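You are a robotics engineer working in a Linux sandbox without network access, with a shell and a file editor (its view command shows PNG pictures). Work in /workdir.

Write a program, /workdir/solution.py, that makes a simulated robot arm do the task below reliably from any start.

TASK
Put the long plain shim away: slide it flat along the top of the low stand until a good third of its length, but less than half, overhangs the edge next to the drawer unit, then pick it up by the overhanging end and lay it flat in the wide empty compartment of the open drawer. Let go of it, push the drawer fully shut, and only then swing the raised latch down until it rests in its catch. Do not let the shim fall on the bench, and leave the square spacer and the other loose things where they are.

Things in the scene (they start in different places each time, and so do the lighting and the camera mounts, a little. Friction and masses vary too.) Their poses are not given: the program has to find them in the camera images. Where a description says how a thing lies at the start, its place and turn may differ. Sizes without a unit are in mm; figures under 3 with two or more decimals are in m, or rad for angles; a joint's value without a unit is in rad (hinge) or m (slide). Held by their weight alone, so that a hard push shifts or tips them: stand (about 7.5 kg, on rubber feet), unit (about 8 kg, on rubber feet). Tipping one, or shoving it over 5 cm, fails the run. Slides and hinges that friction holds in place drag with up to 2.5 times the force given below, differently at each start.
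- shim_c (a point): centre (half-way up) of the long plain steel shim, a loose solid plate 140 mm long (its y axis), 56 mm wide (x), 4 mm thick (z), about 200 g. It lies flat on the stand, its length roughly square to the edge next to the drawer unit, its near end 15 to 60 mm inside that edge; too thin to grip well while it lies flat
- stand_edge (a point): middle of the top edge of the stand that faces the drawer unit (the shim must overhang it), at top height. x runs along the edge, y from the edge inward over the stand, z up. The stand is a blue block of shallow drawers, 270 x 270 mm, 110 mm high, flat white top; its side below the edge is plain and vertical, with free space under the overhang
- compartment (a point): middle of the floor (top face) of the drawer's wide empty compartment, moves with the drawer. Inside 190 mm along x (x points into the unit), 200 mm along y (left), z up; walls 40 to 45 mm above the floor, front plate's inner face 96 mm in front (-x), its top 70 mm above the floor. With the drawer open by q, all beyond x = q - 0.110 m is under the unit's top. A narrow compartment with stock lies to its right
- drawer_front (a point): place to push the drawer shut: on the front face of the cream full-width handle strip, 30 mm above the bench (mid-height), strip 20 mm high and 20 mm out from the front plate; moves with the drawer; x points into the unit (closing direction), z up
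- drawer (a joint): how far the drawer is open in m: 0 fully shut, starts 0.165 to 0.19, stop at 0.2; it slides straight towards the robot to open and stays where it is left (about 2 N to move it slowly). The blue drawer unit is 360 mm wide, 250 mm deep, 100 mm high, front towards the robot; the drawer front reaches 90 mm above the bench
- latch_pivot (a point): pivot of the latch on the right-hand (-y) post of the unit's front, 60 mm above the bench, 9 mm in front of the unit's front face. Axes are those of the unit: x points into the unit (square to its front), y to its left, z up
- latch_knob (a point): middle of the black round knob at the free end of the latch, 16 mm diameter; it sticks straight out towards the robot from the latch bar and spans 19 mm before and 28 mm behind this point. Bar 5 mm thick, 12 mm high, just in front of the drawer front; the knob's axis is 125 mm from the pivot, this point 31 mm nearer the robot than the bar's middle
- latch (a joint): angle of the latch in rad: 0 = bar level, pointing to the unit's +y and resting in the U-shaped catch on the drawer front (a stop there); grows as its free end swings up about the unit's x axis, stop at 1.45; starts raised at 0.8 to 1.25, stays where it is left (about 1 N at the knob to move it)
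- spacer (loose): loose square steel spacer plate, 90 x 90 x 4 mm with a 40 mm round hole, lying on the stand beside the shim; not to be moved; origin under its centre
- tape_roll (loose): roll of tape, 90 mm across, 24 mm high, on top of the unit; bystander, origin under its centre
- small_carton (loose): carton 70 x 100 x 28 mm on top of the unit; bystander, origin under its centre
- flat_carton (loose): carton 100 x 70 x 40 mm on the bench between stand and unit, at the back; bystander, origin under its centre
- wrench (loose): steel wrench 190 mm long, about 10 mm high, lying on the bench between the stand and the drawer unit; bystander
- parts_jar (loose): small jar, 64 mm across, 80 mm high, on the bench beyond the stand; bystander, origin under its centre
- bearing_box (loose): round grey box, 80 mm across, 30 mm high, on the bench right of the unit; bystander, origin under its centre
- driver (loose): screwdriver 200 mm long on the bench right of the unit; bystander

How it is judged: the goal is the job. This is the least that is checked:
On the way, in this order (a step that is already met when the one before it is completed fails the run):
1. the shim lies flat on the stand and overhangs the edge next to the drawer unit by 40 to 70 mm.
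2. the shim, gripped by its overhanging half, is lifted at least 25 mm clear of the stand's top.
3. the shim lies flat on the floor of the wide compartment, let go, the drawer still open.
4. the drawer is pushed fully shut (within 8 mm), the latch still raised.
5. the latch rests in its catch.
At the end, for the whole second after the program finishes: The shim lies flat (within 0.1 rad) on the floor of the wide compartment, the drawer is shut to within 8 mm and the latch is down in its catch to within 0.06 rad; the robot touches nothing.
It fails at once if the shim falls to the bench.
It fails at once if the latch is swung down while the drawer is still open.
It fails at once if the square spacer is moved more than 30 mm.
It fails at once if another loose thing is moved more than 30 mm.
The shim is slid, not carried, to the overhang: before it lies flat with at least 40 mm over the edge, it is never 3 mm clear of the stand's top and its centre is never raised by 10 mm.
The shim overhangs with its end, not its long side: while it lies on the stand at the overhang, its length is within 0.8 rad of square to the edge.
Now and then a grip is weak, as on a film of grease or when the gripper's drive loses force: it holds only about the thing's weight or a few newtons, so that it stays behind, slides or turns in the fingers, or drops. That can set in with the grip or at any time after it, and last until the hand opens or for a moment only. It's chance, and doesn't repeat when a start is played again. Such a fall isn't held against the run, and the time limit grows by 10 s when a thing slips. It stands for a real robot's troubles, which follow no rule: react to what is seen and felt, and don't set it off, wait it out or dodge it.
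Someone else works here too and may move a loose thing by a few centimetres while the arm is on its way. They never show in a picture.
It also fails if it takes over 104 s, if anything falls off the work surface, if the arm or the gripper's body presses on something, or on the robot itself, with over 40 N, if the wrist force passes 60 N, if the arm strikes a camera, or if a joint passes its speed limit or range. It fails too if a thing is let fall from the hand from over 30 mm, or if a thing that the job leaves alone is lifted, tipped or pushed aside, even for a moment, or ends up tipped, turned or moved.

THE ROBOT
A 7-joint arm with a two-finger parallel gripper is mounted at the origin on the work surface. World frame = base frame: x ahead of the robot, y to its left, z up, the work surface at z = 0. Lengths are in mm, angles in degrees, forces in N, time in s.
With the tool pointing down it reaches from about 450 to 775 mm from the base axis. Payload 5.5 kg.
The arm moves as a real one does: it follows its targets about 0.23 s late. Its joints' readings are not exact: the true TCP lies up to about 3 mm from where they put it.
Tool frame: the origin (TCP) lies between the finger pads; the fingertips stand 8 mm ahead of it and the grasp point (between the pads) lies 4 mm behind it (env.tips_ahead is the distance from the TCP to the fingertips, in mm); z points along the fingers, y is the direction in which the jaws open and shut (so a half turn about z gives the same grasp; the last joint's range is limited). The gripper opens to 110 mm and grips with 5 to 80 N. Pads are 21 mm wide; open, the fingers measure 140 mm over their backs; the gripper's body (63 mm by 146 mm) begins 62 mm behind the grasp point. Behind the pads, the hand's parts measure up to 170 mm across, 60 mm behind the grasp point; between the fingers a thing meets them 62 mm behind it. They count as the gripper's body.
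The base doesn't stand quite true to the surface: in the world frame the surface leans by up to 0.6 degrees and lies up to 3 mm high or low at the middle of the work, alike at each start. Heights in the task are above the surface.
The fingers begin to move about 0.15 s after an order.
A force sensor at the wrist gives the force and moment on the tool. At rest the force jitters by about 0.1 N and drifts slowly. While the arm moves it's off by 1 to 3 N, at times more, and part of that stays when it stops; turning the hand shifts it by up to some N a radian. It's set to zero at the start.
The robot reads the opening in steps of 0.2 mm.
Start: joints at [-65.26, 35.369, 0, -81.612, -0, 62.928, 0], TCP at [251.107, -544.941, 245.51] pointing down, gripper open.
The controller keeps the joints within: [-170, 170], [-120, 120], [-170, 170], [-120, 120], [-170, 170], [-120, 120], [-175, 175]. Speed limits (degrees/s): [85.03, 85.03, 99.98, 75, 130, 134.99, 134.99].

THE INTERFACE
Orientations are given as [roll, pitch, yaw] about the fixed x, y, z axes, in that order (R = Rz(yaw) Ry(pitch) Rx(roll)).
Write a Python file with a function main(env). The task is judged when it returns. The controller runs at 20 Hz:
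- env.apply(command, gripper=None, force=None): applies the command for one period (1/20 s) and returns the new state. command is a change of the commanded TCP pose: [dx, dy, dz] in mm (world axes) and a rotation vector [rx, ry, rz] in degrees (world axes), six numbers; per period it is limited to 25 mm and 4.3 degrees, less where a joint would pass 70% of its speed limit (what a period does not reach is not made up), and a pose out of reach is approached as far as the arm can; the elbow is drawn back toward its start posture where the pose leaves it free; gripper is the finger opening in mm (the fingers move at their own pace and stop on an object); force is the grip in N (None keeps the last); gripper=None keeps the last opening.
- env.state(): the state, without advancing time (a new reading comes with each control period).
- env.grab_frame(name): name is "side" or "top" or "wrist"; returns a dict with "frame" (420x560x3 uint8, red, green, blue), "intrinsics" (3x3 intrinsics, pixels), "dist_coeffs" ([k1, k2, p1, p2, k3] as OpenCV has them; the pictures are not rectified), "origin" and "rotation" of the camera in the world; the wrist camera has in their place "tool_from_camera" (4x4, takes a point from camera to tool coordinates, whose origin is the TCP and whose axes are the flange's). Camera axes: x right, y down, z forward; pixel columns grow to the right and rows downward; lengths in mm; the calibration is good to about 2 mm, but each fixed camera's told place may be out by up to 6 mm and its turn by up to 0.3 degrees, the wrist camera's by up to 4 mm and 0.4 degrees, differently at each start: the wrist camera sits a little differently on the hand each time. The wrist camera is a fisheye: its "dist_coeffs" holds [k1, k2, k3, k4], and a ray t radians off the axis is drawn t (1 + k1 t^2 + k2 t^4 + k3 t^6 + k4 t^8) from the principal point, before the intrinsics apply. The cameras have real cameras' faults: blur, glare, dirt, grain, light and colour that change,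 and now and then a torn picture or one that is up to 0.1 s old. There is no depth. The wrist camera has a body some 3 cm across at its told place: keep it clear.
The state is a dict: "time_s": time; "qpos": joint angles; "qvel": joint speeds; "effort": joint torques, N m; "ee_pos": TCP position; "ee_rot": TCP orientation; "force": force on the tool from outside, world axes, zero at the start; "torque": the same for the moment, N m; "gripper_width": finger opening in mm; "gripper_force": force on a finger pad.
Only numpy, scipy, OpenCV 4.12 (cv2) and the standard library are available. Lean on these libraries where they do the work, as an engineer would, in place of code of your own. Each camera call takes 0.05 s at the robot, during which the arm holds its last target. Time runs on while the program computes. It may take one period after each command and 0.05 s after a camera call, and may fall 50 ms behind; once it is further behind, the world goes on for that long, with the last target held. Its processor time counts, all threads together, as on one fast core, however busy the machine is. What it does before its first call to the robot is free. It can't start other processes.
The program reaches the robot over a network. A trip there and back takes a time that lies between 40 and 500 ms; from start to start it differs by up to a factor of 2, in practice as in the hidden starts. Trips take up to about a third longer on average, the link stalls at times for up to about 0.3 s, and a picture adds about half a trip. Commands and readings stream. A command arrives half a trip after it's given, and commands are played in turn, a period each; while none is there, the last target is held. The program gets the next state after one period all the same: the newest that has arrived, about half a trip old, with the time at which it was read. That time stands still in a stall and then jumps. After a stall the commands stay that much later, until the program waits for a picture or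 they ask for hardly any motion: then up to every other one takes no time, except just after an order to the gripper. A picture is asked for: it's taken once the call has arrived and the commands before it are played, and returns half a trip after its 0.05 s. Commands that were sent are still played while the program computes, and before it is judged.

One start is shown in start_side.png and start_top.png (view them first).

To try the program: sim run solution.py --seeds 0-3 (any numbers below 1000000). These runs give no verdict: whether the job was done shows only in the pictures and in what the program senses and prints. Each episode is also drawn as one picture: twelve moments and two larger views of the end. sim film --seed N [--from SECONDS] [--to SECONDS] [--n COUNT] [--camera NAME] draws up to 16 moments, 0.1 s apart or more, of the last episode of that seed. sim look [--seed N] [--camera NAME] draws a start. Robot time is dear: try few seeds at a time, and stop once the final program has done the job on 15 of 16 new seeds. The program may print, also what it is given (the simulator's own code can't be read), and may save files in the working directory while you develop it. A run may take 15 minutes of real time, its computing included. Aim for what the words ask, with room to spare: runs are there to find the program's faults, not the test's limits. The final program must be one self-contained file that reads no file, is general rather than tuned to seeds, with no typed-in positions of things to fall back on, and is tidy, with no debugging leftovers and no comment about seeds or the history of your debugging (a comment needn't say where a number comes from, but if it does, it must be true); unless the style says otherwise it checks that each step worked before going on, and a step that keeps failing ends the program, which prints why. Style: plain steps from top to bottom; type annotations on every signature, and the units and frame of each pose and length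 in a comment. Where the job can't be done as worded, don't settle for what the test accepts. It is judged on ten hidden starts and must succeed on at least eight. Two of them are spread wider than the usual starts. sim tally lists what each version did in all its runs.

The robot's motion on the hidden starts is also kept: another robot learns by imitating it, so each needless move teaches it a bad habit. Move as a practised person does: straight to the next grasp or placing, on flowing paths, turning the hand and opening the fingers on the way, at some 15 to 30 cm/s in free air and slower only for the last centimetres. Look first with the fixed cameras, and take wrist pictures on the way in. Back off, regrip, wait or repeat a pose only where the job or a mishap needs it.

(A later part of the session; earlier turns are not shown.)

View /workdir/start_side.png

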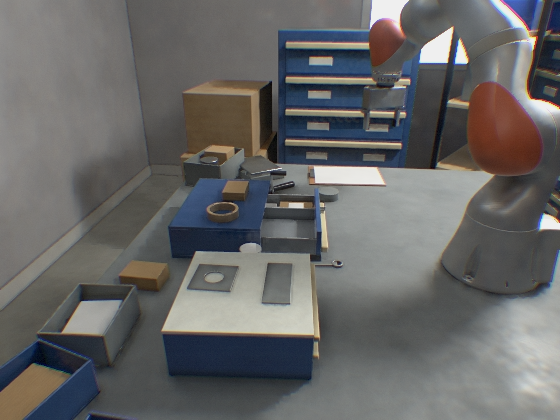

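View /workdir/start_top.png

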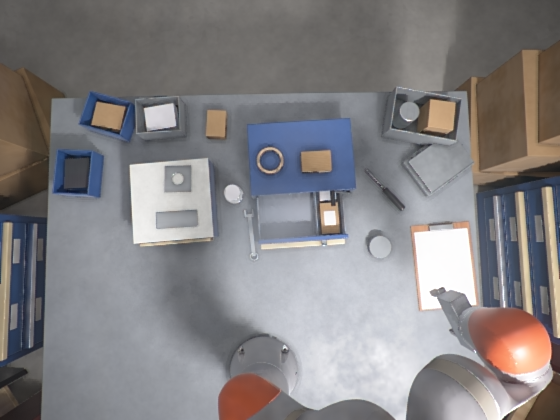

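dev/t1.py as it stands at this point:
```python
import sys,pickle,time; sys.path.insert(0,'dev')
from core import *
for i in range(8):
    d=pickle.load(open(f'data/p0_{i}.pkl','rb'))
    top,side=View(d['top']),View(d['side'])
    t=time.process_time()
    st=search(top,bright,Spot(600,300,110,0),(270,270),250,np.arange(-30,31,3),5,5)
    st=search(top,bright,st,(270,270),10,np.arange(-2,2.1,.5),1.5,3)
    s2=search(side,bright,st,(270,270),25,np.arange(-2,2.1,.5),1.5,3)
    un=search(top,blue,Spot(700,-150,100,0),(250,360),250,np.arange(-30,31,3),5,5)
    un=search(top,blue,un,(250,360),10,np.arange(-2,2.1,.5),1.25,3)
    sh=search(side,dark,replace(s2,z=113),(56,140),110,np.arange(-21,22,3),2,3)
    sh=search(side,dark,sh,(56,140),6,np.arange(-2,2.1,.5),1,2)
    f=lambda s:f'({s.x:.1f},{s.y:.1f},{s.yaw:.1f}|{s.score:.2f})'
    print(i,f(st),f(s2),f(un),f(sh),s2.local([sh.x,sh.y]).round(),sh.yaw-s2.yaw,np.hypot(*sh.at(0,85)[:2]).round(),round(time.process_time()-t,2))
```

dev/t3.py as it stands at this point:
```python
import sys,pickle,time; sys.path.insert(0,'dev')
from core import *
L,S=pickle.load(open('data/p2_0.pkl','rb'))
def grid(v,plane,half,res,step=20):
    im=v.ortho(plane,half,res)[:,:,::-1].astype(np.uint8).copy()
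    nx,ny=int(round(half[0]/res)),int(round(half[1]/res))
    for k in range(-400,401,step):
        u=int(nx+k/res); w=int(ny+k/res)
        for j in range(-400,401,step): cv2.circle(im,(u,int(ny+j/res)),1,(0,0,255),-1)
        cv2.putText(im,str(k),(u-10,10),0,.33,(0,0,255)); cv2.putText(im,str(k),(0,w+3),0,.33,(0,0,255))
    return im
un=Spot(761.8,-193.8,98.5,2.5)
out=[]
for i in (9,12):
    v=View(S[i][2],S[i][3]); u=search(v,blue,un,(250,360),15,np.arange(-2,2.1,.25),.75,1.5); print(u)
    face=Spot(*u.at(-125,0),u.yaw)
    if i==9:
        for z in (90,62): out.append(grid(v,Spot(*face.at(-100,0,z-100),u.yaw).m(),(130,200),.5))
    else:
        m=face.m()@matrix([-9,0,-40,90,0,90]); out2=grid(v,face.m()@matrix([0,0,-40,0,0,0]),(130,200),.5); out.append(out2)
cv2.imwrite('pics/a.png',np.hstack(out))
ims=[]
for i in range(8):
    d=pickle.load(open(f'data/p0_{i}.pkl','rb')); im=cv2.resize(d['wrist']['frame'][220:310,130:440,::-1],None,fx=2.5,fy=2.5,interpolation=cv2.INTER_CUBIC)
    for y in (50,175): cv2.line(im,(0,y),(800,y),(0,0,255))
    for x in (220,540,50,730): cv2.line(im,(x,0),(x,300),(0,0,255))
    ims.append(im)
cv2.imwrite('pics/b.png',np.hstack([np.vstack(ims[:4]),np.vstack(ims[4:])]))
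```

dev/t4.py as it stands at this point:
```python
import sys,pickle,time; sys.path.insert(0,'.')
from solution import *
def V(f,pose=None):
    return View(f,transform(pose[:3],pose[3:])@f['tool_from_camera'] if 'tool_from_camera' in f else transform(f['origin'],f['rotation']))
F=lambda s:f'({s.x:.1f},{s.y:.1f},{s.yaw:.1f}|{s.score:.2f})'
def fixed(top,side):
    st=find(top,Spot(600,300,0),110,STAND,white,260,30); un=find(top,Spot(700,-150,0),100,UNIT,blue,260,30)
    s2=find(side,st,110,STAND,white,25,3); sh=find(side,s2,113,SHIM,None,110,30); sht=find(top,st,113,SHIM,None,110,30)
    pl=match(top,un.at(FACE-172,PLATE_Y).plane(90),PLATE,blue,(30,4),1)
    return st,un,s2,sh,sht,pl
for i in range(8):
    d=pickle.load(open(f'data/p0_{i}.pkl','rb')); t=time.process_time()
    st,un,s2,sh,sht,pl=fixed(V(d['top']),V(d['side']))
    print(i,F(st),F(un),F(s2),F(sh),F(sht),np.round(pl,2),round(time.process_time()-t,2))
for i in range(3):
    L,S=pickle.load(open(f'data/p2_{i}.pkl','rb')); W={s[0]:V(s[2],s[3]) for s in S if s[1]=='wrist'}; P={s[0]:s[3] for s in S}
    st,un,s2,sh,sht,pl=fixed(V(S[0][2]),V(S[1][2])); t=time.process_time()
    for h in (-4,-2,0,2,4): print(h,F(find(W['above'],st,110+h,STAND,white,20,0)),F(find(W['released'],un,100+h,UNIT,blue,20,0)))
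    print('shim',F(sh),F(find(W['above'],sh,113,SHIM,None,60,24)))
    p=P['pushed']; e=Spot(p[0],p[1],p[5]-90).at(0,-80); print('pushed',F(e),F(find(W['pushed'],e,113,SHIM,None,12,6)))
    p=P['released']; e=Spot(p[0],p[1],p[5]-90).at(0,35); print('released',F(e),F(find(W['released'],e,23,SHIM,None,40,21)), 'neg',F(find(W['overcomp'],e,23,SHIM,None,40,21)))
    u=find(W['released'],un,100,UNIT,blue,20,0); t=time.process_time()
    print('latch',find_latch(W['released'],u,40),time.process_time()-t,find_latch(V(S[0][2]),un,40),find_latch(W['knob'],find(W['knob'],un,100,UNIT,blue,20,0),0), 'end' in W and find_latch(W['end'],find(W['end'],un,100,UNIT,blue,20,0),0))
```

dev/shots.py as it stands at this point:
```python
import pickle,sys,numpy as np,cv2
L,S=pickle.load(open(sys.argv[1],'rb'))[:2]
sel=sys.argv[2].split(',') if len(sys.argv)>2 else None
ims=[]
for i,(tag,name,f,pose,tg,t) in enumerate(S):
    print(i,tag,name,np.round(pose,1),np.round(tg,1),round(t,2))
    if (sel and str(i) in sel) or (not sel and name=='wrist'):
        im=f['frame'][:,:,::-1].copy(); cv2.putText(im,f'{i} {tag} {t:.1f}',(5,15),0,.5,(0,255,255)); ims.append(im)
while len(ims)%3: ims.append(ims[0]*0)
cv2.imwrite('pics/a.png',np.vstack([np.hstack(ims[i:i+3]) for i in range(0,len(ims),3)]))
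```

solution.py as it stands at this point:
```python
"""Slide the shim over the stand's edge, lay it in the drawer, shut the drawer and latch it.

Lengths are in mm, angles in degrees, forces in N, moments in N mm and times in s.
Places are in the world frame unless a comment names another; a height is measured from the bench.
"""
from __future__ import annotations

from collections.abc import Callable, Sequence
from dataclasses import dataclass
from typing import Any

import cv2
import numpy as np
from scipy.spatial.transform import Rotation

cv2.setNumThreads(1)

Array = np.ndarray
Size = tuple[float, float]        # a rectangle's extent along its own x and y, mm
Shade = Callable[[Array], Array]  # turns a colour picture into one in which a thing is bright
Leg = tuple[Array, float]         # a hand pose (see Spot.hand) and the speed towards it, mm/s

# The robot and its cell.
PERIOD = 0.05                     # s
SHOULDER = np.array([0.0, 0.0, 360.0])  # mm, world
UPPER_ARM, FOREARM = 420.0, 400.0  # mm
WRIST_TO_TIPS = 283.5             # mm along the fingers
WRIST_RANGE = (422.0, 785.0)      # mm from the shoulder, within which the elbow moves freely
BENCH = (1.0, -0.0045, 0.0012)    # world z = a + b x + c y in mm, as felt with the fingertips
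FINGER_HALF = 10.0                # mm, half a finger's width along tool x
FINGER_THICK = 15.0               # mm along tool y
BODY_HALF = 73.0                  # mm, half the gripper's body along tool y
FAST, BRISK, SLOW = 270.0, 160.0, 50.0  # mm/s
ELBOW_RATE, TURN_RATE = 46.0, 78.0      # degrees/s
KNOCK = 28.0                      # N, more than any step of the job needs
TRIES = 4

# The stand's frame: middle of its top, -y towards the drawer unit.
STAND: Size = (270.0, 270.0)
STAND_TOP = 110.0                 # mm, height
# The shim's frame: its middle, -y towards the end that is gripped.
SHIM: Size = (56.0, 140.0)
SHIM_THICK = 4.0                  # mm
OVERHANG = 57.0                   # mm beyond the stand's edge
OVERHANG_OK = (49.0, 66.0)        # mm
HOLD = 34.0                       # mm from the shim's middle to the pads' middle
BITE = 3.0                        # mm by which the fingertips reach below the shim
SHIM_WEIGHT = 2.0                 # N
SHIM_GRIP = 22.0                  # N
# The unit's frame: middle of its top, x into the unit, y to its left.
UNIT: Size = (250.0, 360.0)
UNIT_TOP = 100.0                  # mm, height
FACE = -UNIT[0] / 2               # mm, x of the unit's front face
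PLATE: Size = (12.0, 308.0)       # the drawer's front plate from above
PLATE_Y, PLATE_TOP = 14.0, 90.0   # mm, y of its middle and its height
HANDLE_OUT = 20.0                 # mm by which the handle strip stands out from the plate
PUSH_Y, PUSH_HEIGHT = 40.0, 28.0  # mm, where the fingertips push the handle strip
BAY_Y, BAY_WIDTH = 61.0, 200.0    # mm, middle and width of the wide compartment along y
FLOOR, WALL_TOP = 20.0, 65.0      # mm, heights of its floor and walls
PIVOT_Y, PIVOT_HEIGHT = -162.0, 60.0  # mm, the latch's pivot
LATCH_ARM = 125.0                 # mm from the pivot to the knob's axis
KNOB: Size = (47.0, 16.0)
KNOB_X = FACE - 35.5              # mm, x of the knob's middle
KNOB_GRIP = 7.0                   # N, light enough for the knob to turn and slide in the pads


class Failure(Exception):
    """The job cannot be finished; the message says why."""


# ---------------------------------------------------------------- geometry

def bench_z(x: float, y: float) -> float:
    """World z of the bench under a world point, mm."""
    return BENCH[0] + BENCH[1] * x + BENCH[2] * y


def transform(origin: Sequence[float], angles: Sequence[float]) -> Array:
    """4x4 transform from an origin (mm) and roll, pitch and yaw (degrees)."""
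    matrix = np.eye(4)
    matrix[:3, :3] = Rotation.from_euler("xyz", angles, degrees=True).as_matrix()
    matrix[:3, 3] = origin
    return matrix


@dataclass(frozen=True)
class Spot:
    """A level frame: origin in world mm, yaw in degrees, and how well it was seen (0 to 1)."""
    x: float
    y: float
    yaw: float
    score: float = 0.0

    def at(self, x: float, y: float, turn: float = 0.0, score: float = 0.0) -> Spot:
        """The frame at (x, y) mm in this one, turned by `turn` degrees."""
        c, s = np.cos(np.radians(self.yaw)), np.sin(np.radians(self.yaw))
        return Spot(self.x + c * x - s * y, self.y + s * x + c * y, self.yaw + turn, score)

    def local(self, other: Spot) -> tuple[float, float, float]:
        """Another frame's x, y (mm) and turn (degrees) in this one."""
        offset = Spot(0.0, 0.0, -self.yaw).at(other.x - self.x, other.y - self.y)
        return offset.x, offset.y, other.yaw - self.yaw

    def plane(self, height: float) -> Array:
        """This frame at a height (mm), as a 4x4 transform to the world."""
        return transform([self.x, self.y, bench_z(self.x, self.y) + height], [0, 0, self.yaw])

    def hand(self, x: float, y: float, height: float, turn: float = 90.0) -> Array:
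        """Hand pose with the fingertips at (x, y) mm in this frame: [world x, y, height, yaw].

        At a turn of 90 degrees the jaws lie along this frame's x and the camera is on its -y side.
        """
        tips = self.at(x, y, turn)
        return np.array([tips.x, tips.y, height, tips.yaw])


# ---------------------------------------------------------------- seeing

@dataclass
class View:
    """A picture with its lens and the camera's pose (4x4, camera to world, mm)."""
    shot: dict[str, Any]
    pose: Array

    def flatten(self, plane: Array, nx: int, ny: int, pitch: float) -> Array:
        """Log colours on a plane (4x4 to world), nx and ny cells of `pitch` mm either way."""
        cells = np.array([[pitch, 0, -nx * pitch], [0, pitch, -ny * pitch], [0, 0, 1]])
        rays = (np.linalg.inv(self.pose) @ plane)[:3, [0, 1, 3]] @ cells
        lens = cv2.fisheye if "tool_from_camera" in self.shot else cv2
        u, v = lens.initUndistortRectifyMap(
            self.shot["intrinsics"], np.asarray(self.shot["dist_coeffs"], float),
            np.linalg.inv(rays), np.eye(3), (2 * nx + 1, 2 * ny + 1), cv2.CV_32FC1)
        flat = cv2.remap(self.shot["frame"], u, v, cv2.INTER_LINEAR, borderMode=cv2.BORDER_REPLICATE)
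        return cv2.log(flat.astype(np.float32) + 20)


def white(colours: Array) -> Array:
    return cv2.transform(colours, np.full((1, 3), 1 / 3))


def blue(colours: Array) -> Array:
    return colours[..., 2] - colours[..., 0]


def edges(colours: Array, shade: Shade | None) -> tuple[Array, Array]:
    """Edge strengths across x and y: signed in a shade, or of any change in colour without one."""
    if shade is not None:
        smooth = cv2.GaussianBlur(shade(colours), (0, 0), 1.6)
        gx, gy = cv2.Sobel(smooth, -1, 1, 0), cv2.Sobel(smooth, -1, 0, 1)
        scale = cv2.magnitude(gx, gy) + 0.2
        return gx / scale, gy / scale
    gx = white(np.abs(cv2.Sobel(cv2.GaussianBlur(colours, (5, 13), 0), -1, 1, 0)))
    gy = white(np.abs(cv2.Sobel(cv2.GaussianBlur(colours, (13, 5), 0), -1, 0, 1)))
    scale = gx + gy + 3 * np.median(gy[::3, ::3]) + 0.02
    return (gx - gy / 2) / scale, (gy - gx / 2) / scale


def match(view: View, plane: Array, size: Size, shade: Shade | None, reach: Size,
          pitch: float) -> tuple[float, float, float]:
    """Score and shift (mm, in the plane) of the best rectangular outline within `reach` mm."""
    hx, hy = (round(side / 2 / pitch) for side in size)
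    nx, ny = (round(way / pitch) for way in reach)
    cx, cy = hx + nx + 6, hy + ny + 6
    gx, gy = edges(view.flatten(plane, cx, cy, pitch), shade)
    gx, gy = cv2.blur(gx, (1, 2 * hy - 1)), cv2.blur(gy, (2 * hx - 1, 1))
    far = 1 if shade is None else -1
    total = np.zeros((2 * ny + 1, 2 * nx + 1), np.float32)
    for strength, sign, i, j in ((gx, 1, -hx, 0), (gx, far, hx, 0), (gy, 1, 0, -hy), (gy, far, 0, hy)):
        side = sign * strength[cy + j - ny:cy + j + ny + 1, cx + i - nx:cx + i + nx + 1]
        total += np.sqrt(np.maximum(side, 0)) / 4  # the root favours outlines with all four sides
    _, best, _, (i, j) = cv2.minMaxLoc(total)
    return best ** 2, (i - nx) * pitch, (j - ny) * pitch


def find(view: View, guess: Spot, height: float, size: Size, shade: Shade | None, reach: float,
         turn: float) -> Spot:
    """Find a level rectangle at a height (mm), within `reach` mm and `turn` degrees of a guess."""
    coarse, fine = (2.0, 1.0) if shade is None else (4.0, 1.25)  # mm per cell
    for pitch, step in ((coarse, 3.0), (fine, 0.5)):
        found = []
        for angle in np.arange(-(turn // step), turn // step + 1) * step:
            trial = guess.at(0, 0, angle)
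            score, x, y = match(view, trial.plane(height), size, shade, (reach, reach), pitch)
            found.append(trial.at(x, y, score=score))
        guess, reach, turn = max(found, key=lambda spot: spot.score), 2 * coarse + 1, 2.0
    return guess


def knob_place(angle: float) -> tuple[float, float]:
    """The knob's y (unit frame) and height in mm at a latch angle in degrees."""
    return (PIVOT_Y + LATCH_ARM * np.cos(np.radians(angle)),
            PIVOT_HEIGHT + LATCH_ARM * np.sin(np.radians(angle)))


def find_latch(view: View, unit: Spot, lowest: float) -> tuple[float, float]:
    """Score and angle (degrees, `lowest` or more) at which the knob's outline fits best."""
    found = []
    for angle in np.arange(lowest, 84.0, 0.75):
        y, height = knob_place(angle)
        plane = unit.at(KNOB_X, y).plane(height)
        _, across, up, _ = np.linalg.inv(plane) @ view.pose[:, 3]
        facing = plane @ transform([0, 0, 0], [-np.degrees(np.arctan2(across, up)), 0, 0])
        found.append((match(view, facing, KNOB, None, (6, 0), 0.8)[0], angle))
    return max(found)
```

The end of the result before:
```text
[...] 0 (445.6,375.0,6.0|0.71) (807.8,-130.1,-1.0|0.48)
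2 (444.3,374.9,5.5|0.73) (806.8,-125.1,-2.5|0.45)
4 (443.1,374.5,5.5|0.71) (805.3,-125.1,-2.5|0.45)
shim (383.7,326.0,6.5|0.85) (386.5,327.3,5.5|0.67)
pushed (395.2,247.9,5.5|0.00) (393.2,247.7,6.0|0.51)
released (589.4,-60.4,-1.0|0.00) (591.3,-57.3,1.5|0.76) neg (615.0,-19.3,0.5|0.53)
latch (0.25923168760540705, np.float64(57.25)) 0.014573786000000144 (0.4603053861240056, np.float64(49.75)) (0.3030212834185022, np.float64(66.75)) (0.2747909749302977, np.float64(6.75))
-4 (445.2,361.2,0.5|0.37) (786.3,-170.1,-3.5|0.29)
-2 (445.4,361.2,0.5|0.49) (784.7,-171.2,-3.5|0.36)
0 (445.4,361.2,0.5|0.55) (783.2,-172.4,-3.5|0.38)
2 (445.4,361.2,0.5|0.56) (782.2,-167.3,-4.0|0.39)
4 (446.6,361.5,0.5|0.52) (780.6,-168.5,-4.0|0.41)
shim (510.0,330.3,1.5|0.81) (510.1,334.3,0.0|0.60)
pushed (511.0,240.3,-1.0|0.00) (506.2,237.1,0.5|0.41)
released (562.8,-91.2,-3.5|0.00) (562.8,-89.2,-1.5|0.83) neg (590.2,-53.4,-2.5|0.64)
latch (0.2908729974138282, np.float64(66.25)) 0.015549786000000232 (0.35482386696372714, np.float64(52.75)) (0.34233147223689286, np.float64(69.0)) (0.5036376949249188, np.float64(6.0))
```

```bash
cd /workdir; cat > dev/u.py <<'E'
import sys,pickle,time; sys.path.insert(0,'.')
from solution import *
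def V(f,pose=None):
    return View(f,transform(pose[:3],pose[3:])@f['tool_from_camera'] if 'tool_from_camera' in f else transform(f['origin'],f['rotation']))
F=lambda s:f'({s.x:.1f},{s.y:.1f},{s.yaw:.1f}|{s.score:.2f})'
def show(v,plane,nx,ny,p,shade,sc):
    c=v.flatten(plane,nx,ny,p); gx,gy=edges(c,shade)
    g=lambda a:cv2.cvtColor(np.clip(a*127+128,0,255).astype(np.uint8),cv2.COLOR_GRAY2BGR)
    return cv2.resize(np.vstack([(np.exp(c)-20).clip(0,255).astype(np.uint8)[:,:,::-1],g(gx),g(gy)]),None,fx=sc,fy=sc,interpolation=cv2.INTER_NEAREST)
E
cat > dev/t5.py <<'E'
from u import *
L,S=pickle.load(open(f'data/p2_0.pkl','rb')); W={s[0]:V(s[2],s[3]) for s in S if s[1]=='wrist'}
a=show(W['above'],Spot(619,198,-13).plane(113),50,50,2,None,4); b=show(W['above'],Spot(619,198,-13).plane(113),100,100,1,None,2)
out=[a[:1200],b[:1200]]
for i,un,an in ((0,Spot(764,-198,2.5),48),(1,Spot(806.5,-125,-1.5),59),(2,Spot(783,-167,-4),69)):
    L,S=pickle.load(open(f'data/p2_{i}.pkl','rb')); v={s[0]:V(s[2],s[3]) for s in S if s[1]=='wrist'}['released']
    y,h=knob_place(an); plane=un.at(KNOB_X,y).plane(h); _,ac,up,_=np.linalg.inv(plane)@v.pose[:,3]
    out.append(show(v,plane@transform([0,0,0],[-np.degrees(np.arctan2(ac,up)),0,0]),50,67,.8,None,3)[:1200])
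cv2.imwrite('pics/a.png',np.hstack(out))
E
python dev/t5.py
```

View /workdir/pics/a.png

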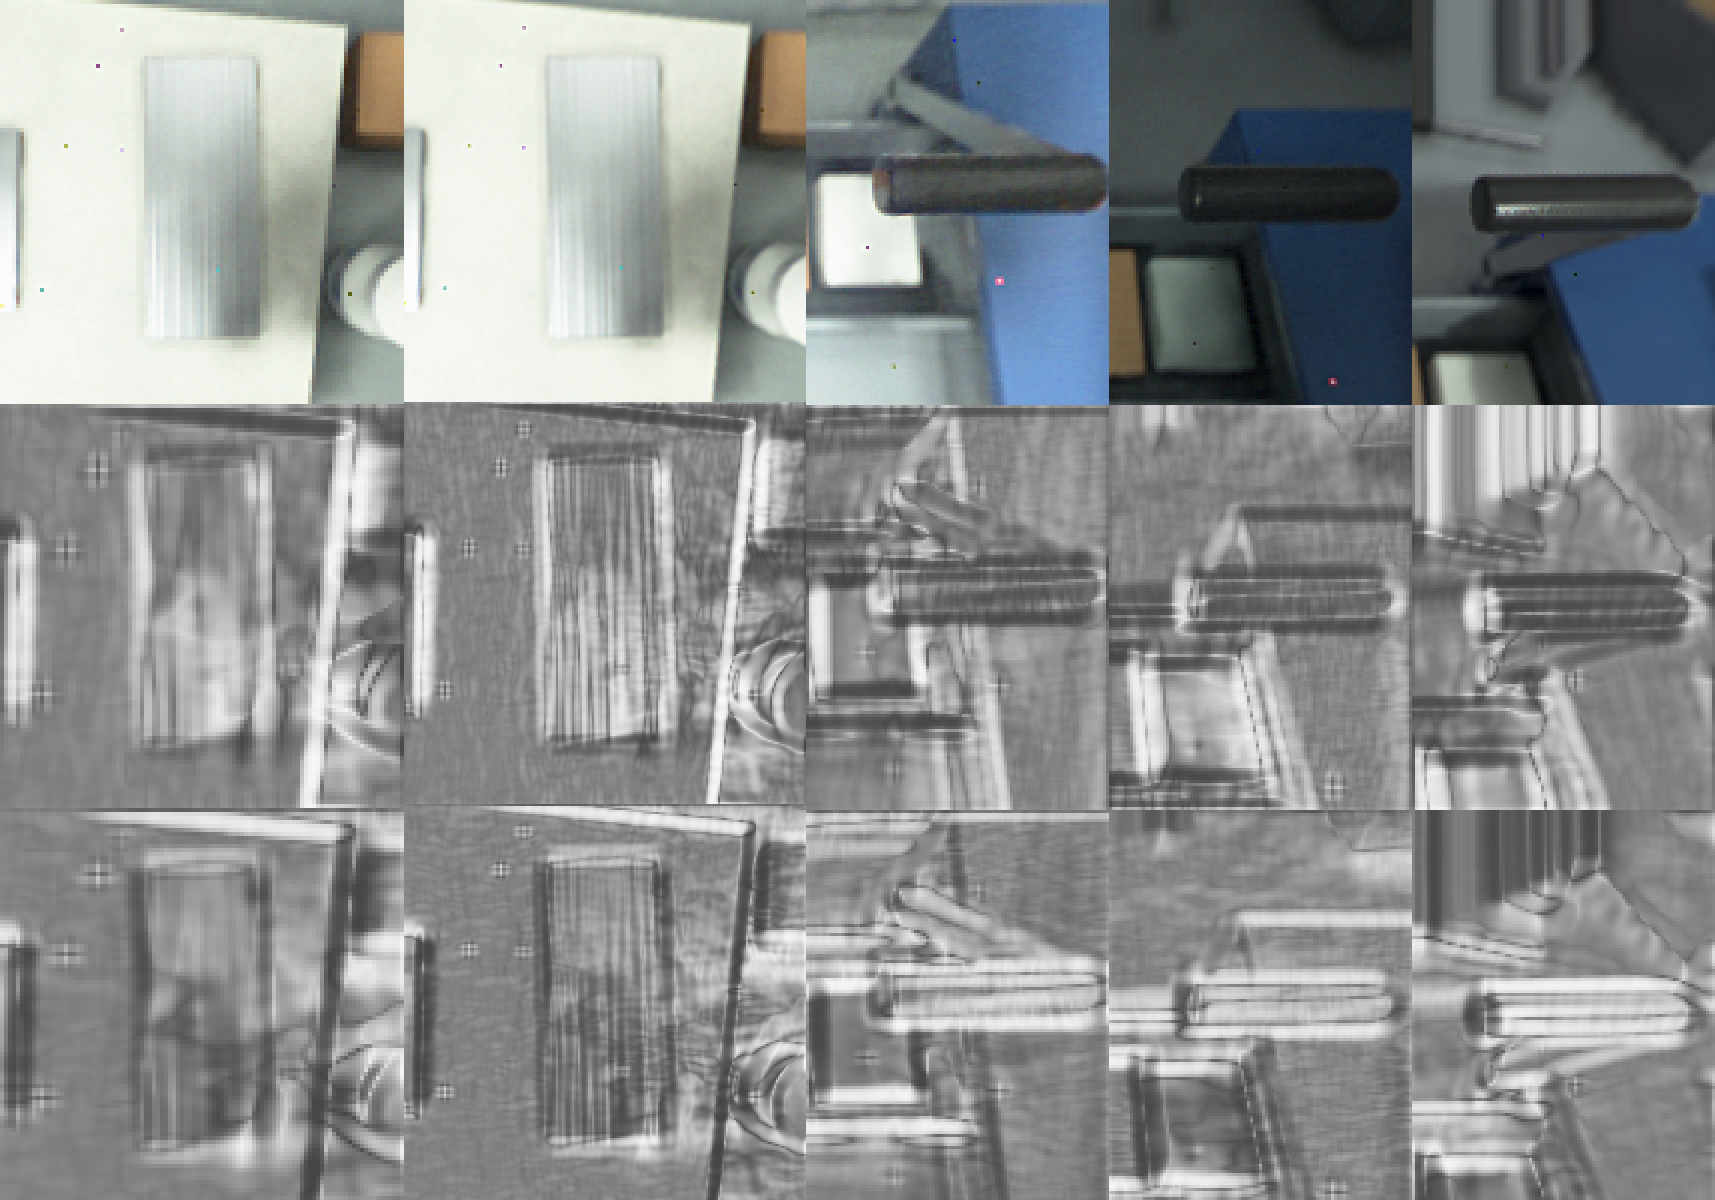

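```bash
cd /workdir; python - <<'E'
s=open('solution.py').read()
a=s.index('def white('); b=s.index('def find(')
s=s[:a]+'''def edges(shaded: Array, either_way: bool) -> tuple[Array, Array]:
    """Edge strengths across x and across y, saturating at 1 a little above the picture's grain."""
    smooth = cv2.GaussianBlur(shaded, (0, 0), 1.3)
    gx, gy = cv2.Sobel(smooth, -1, 1, 0), cv2.Sobel(smooth, -1, 0, 1)
    scale = cv2.magnitude(gx, gy)
    scale += 3 * np.median(scale[::3, ::3]) + 0.02
    if either_way:
        return np.abs(cv2.blur(gx / scale, (1, 21))), np.abs(cv2.blur(gy / scale, (21, 1)))
    return gx / scale, gy / scale


def match(view: View, plane: Array, look: Look, reach: Size, pitch: float) -> tuple[float, float, float]:
    """Score and shift (mm, in the plane) of the best rectangular outline within `reach` mm."""
    hx, hy = (round(side / 2 / pitch) for side in look.size)
    nx, ny = (round(way / pitch) for way in reach)
    cx, cy = hx + nx + 6, hy + ny + 6
    gx, gy = edges(view.flatten(plane, cx, cy, pitch) @ np.float32(look.shade), look.either_way)
    gx, gy = cv2.blur(gx, (1, 2 * hy - 1)), cv2.blur(gy, (2 * hx - 1, 1))
    far = 1 if look.either_way else -1
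    total = np.zeros((2 * ny + 1, 2 * nx + 1), np.float32)
    for strength, sign, i, j in ((gx, 1, -hx, 0), (gx, far, hx, 0), (gy, 1, 0, -hy), (gy, far, 0, hy)):
        side = sign * strength[cy + j - ny:cy + j + ny + 1, cx + i - nx:cx + i + nx + 1]
        total += np.sqrt(np.maximum(side, 0)) / 4  # the root favours outlines with all four sides
    _, best, _, (i, j) = cv2.minMaxLoc(total)
    return best ** 2, (i - nx) * pitch, (j - ny) * pitch


'''+s[b:]
s=s.replace("size: Size, shade: Shade | None, reach: float,\n         turn","look: Look, reach: float, turn").replace("(2.0, 1.0) if shade is None else (4.0, 1.25)","(2.0, 1.0) if max(look.size) < 200 else (4.0, 1.25)").replace("trial.plane(height), size, shade,","trial.plane(height), look,")
s=s.replace("match(view, facing, KNOB, None,","match(view, facing, KNOB_LOOK,").replace("(47.0, 16.0)","(52.0, 16.0)").replace("FACE - 35.5","FACE - 33.0")
s=s.replace('''@dataclass
class View:''','''@dataclass(frozen=True)
class Look:
    """A rectangle (mm) that stands out in a weighted sum of log red, green and blue."""
    size: Size
    shade: tuple[float, float, float]
    either_way: bool = False  # it may be lighter or darker than its surroundings


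STAND_LOOK = Look(STAND, (0.5, 0.5, 0.0))
UNIT_LOOK = Look(UNIT, (-1.0, 0.0, 1.0))
PLATE_LOOK = Look(PLATE, (-1.0, 0.0, 1.0))
KNOB_LOOK = Look(KNOB, (0.0, -0.3, -0.7))
SHIM_ON_WHITE = Look((SHIM[0] + 2, SHIM[1] + 2), (-0.8, -0.5, 0.3))
SHIM_ANYWHERE = Look(SHIM, (0.5, 0.5, 0.0), either_way=True)


@dataclass
class View:''')
open('solution.py','w').write(s)
t=open('dev/t4.py').read()
t=t.replace("STAND,white","STAND_LOOK").replace("UNIT,blue","UNIT_LOOK").replace("PLATE,blue","PLATE_LOOK").replace("113,SHIM,None,110","113,SHIM_ON_WHITE,110").replace("113,SHIM,None,60","113,SHIM_ON_WHITE,60").replace("SHIM,None","SHIM_ANYWHERE")
open('dev/t4.py','w').write(t)
E
python dev/t4.py
```

```text
0 (557.7,244.1,-7.0|0.84) (767.8,-197.3,2.5|0.83) (552.2,248.2,-6.0|0.83) (615.7,201.0,-13.0|0.85) (627.0,193.1,-13.5|0.52) [ 0.55 -7.   -2.  ] 0.24
1 (591.7,247.3,-5.5|0.87) (813.4,-131.0,-5.0|0.66) (591.2,255.4,-5.5|0.90) (651.3,224.2,-10.5|0.86) (633.5,120.9,-12.5|0.22) [ 0.53  6.   -1.  ] 0.13
2 (446.5,356.0,1.0|0.89) (780.5,-171.5,-3.5|0.80) (445.2,357.5,1.0|0.84) (509.6,334.6,1.5|0.82) (508.0,330.1,1.5|0.63) [ 0.54 -2.    1.  ] 0.1
3 (438.2,380.8,6.0|0.79) (800.0,-119.2,-1.0|0.84) (441.6,371.9,6.5|0.92) (383.5,326.0,6.5|0.85) (377.0,331.1,6.5|0.43) [ 0.6  3.  -2. ] 0.12
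4 (545.2,355.3,-6.0|0.90) (763.5,-209.4,-4.0|0.82) (548.1,360.6,-5.5|0.81) (486.8,340.3,-6.0|0.70) (483.7,334.6,-6.5|0.80) [ 0.57 11.   -1.  ] 0.1
5 (502.2,401.2,-3.5|0.78) (732.1,-200.4,-5.5|0.86) (499.2,401.4,-3.0|0.80) (562.4,381.7,-7.0|0.81) (564.2,380.1,-7.0|0.30) [ 0.6  3.  -2. ] 0.12
6 (454.3,353.0,-1.5|0.83) (750.4,-205.9,-2.0|0.64) (456.9,357.0,-1.5|0.85) (514.4,340.5,3.0|0.79) (512.9,334.6,3.0|0.68) [ 0.52 -8.   -3.  ] 0.1
7 (493.3,250.8,-3.5|0.91) (760.5,-158.8,4.0|0.81) (497.4,253.3,-3.5|0.91) (434.3,229.3,-6.5|0.81) (427.9,225.0,-7.5|0.73) [ 0.59 -3.    0.  ] 0.12
-4 (552.4,246.2,-7.5|0.49) (771.9,-203.4,0.5|0.33)
-2 (552.5,247.5,-7.0|0.67) (766.9,-198.6,2.5|0.38)
0 (552.8,247.2,-7.0|0.73) (765.4,-198.6,2.5|0.45)
2 (553.9,245.8,-7.0|0.75) (762.6,-198.8,2.5|0.47)
4 (553.9,245.8,-7.0|0.73) (761.3,-196.3,2.0|0.48)
shim (615.7,201.0,-13.0|0.85) (621.1,194.3,-17.0|0.37)
pushed (596.7,119.1,-15.0|0.00) (596.7,119.1,-16.0|0.41)
released (537.2,-151.6,2.5|0.00) (537.0,-147.6,2.0|0.76) neg (509.8,-180.3,5.0|0.32)
latch (0.2810092832977631, np.float64(49.75)) 0.013203364999999856 (0.2739144387962824, np.float64(70.75)) (0.3154743331356826, np.float64(51.75)) False
-4 (445.5,375.0,5.5|0.48) (811.8,-129.0,-1.5|0.37)
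-2 (445.3,375.0,6.0|0.64) (809.3,-128.9,-1.0|0.44)
0 (445.3,374.7,6.0|0.72) (807.8,-130.1,-1.0|0.45)
2 (444.1,374.6,5.5|0.73) (806.7,-125.1,-1.5|0.43)
4 (442.9,374.5,5.5|0.72) (805.1,-126.1,-2.5|0.43)
shim (383.5,326.0,6.5|0.85) (387.3,327.4,5.5|0.56)
pushed (395.2,247.9,5.5|0.00) (394.3,247.9,4.5|0.39)
released (589.4,-60.4,-1.0|0.00) (591.3,-57.3,1.5|0.66) neg (615.0,-19.4,1.0|0.43)
latch (0.33214356585909854, np.float64(57.25)) 0.012618535000000097 (0.3231398454825154, np.float64(58.0)) (0.3970087489223175, np.float64(58.5)) (0.37659817401119255, np.float64(0.0))
-4 (445.2,361.3,0.5|0.39) (786.1,-169.0,-4.0|0.33)
-2 (445.2,361.3,0.5|0.56) (784.7,-171.5,-3.5|0.41)
0 (445.2,361.3,0.5|0.63) (783.2,-172.6,-3.5|0.43)
2 (446.4,361.3,0.5|0.64) (782.2,-167.5,-4.0|0.43)
4 (446.4,361.3,1.0|0.60) (780.7,-167.5,-4.0|0.45)
shim (509.6,334.6,1.5|0.82) (508.6,335.5,2.5|0.53)
pushed (511.0,240.3,-1.0|0.00) (506.2,231.1,0.0|0.37)
released (562.8,-91.2,-3.5|0.00) (563.8,-89.2,-2.0|0.70) neg (590.2,-53.4,-2.5|0.45)
latch (0.2956882279088404, np.float64(66.25)) 0.013318275000000046 (0.2288623321551455, np.float64(61.0)) (0.5008610762332779, np.float64(69.0)) (0.5121907004378414, np.float64(5.25))
```

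```bash
cd /workdir; python - <<'E'
s=open('solution.py').read()
a=s.index('def edges('); b=s.index('def match(')
s=s[:a]+'''def edges(shaded: Array, either_way: bool) -> tuple[Array, Array]:
    """Sharp edges across x and across y: near 1 on the crest of any that stands out from the grain."""
    detail = cv2.GaussianBlur(shaded, (0, 0), 1.3) - cv2.GaussianBlur(shaded, (0, 0), 5.0)
    gx, gy = cv2.Sobel(detail, -1, 1, 0), cv2.Sobel(detail, -1, 0, 1)
    slope = cv2.magnitude(gx, gy)
    scale = cv2.dilate(slope, np.ones((7, 7))) + 1.5 * np.median(slope[::3, ::3]) + 0.02
    if either_way:
        return np.abs(cv2.blur(gx / scale, (1, 21))), np.abs(cv2.blur(gy / scale, (21, 1)))
    return gx / scale, gy / scale


'''+s[b:]
open('solution.py','w').write(s)
E
python dev/t4.py
```

```text
0 (559.2,243.9,-7.0|0.68) (767.8,-197.3,2.5|0.67) (551.9,250.1,-7.0|0.39) (615.6,201.5,-13.5|0.66) (622.7,194.4,-13.5|0.32) [ 0.59 -7.   -2.  ] 0.32
1 (591.5,245.8,-5.5|0.64) (813.4,-131.0,-5.0|0.55) (591.6,259.2,-5.5|0.46) (651.8,224.4,-10.5|0.64) (683.6,179.7,-6.5|0.25) [ 0.5  5.  -2. ] 0.17
2 (445.5,354.7,1.0|0.74) (780.5,-171.5,-3.5|0.63) (444.1,366.2,1.0|0.38) (509.6,334.3,1.5|0.51) (508.0,329.8,1.0|0.46) [ 0.54 -3.    1.  ] 0.13
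3 (438.5,379.6,6.5|0.34) (800.0,-119.2,-1.0|0.65) (440.7,372.0,6.5|0.62) (383.5,326.3,6.5|0.68) (521.2,340.8,7.5|0.16) [ 0.58  3.   -2.  ] 0.15
4 (545.2,355.3,-6.0|0.74) (763.7,-209.4,-4.0|0.60) (548.1,360.6,-5.5|0.59) (486.8,340.3,-6.0|0.53) (483.7,334.6,-6.0|0.56) [ 0.53 11.   -1.  ] 0.13
5 (502.1,400.0,-3.0|0.37) (733.4,-200.5,-5.5|0.66) (499.4,406.7,-3.0|0.20) (562.2,382.0,-6.5|0.63) (563.4,380.5,-6.5|0.24) [ 0.57  2.   -2.  ] 0.15
6 (455.5,351.8,-1.5|0.63) (750.4,-205.9,-2.0|0.54) (456.9,357.2,-2.0|0.59) (514.1,341.2,2.5|0.56) (512.0,335.2,3.0|0.48) [ 0.53 -9.   -2.  ] 0.13
7 (493.3,250.8,-3.5|0.75) (760.5,-158.8,4.0|0.67) (497.5,254.5,-3.5|0.49) (434.3,229.5,-6.5|0.59) (428.0,225.0,-6.5|0.38) [ 0.56 -5.    0.  ] 0.15
-4 (554.8,243.2,-7.0|0.20) (780.8,-203.5,0.5|0.13)
-2 (552.6,246.0,-8.0|0.24) (779.5,-199.6,2.0|0.13)
0 (552.6,246.3,-7.0|0.53) (765.4,-198.6,2.5|0.21)
2 (553.9,245.9,-7.0|0.67) (762.6,-197.5,2.5|0.31)
4 (553.9,245.9,-7.0|0.53) (761.3,-196.3,2.0|0.32)
shim (615.6,201.5,-13.5|0.66) (618.9,195.3,-14.5|0.34)
pushed (596.7,119.1,-15.0|0.00) (596.7,119.1,-16.0|0.43)
released (537.2,-151.6,2.5|0.00) (538.1,-149.5,1.0|0.57) neg (505.2,-110.8,4.5|0.28)
latch (0.22198654512898575, np.float64(49.75)) 0.014179844999999691 (0.2544915351250552, np.float64(50.5)) (0.2942731600526258, np.float64(51.0)) False
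-4 (451.2,371.9,5.5|0.19) (809.3,-131.4,-1.0|0.13)
-2 (445.6,375.1,6.0|0.29) (809.3,-128.9,-1.0|0.28)
0 (445.6,375.1,6.0|0.53) (807.8,-128.6,-1.0|0.31)
2 (444.3,374.9,5.5|0.60) (806.6,-126.1,-2.0|0.27)
4 (441.8,374.7,5.5|0.58) (805.2,-124.9,-2.0|0.25)
shim (383.5,326.3,6.5|0.68) (387.5,326.7,5.0|0.54)
pushed (395.2,247.9,5.5|0.00) (393.2,247.7,6.0|0.43)
released (589.4,-60.4,-1.0|0.00) (591.3,-57.3,1.5|0.59) neg (619.9,-16.3,1.5|0.42)
latch (0.27570728021902724, np.float64(58.0)) 0.014072615999999982 (0.2659905523804049, np.float64(58.0)) (0.32712593719230654, np.float64(58.5)) (0.2974535786795549, np.float64(0.75))
-4 (447.9,357.7,0.5|0.19) (797.9,-173.9,-1.5|0.12)
-2 (445.4,361.5,0.0|0.26) (784.5,-171.7,-3.5|0.18)
0 (445.4,361.5,0.5|0.51) (782.0,-171.6,-3.5|0.23)
2 (445.4,361.5,0.5|0.61) (780.7,-167.5,-4.0|0.23)
4 (445.4,361.5,0.5|0.45) (780.7,-167.5,-4.0|0.27)
shim (509.6,334.3,1.5|0.51) (508.5,335.1,2.5|0.52)
pushed (511.0,240.3,-1.0|0.00) (506.2,236.1,0.0|0.37)
released (562.8,-91.2,-3.5|0.00) (563.7,-94.2,-1.5|0.59) neg (590.2,-51.4,-2.5|0.44)
latch (0.2687603891126997, np.float64(66.25)) 0.015123505999999676 (0.18749746394029732, np.float64(66.25)) (0.3871040028117001, np.float64(69.75)) (0.40559925513221984, np.float64(0.0))
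```

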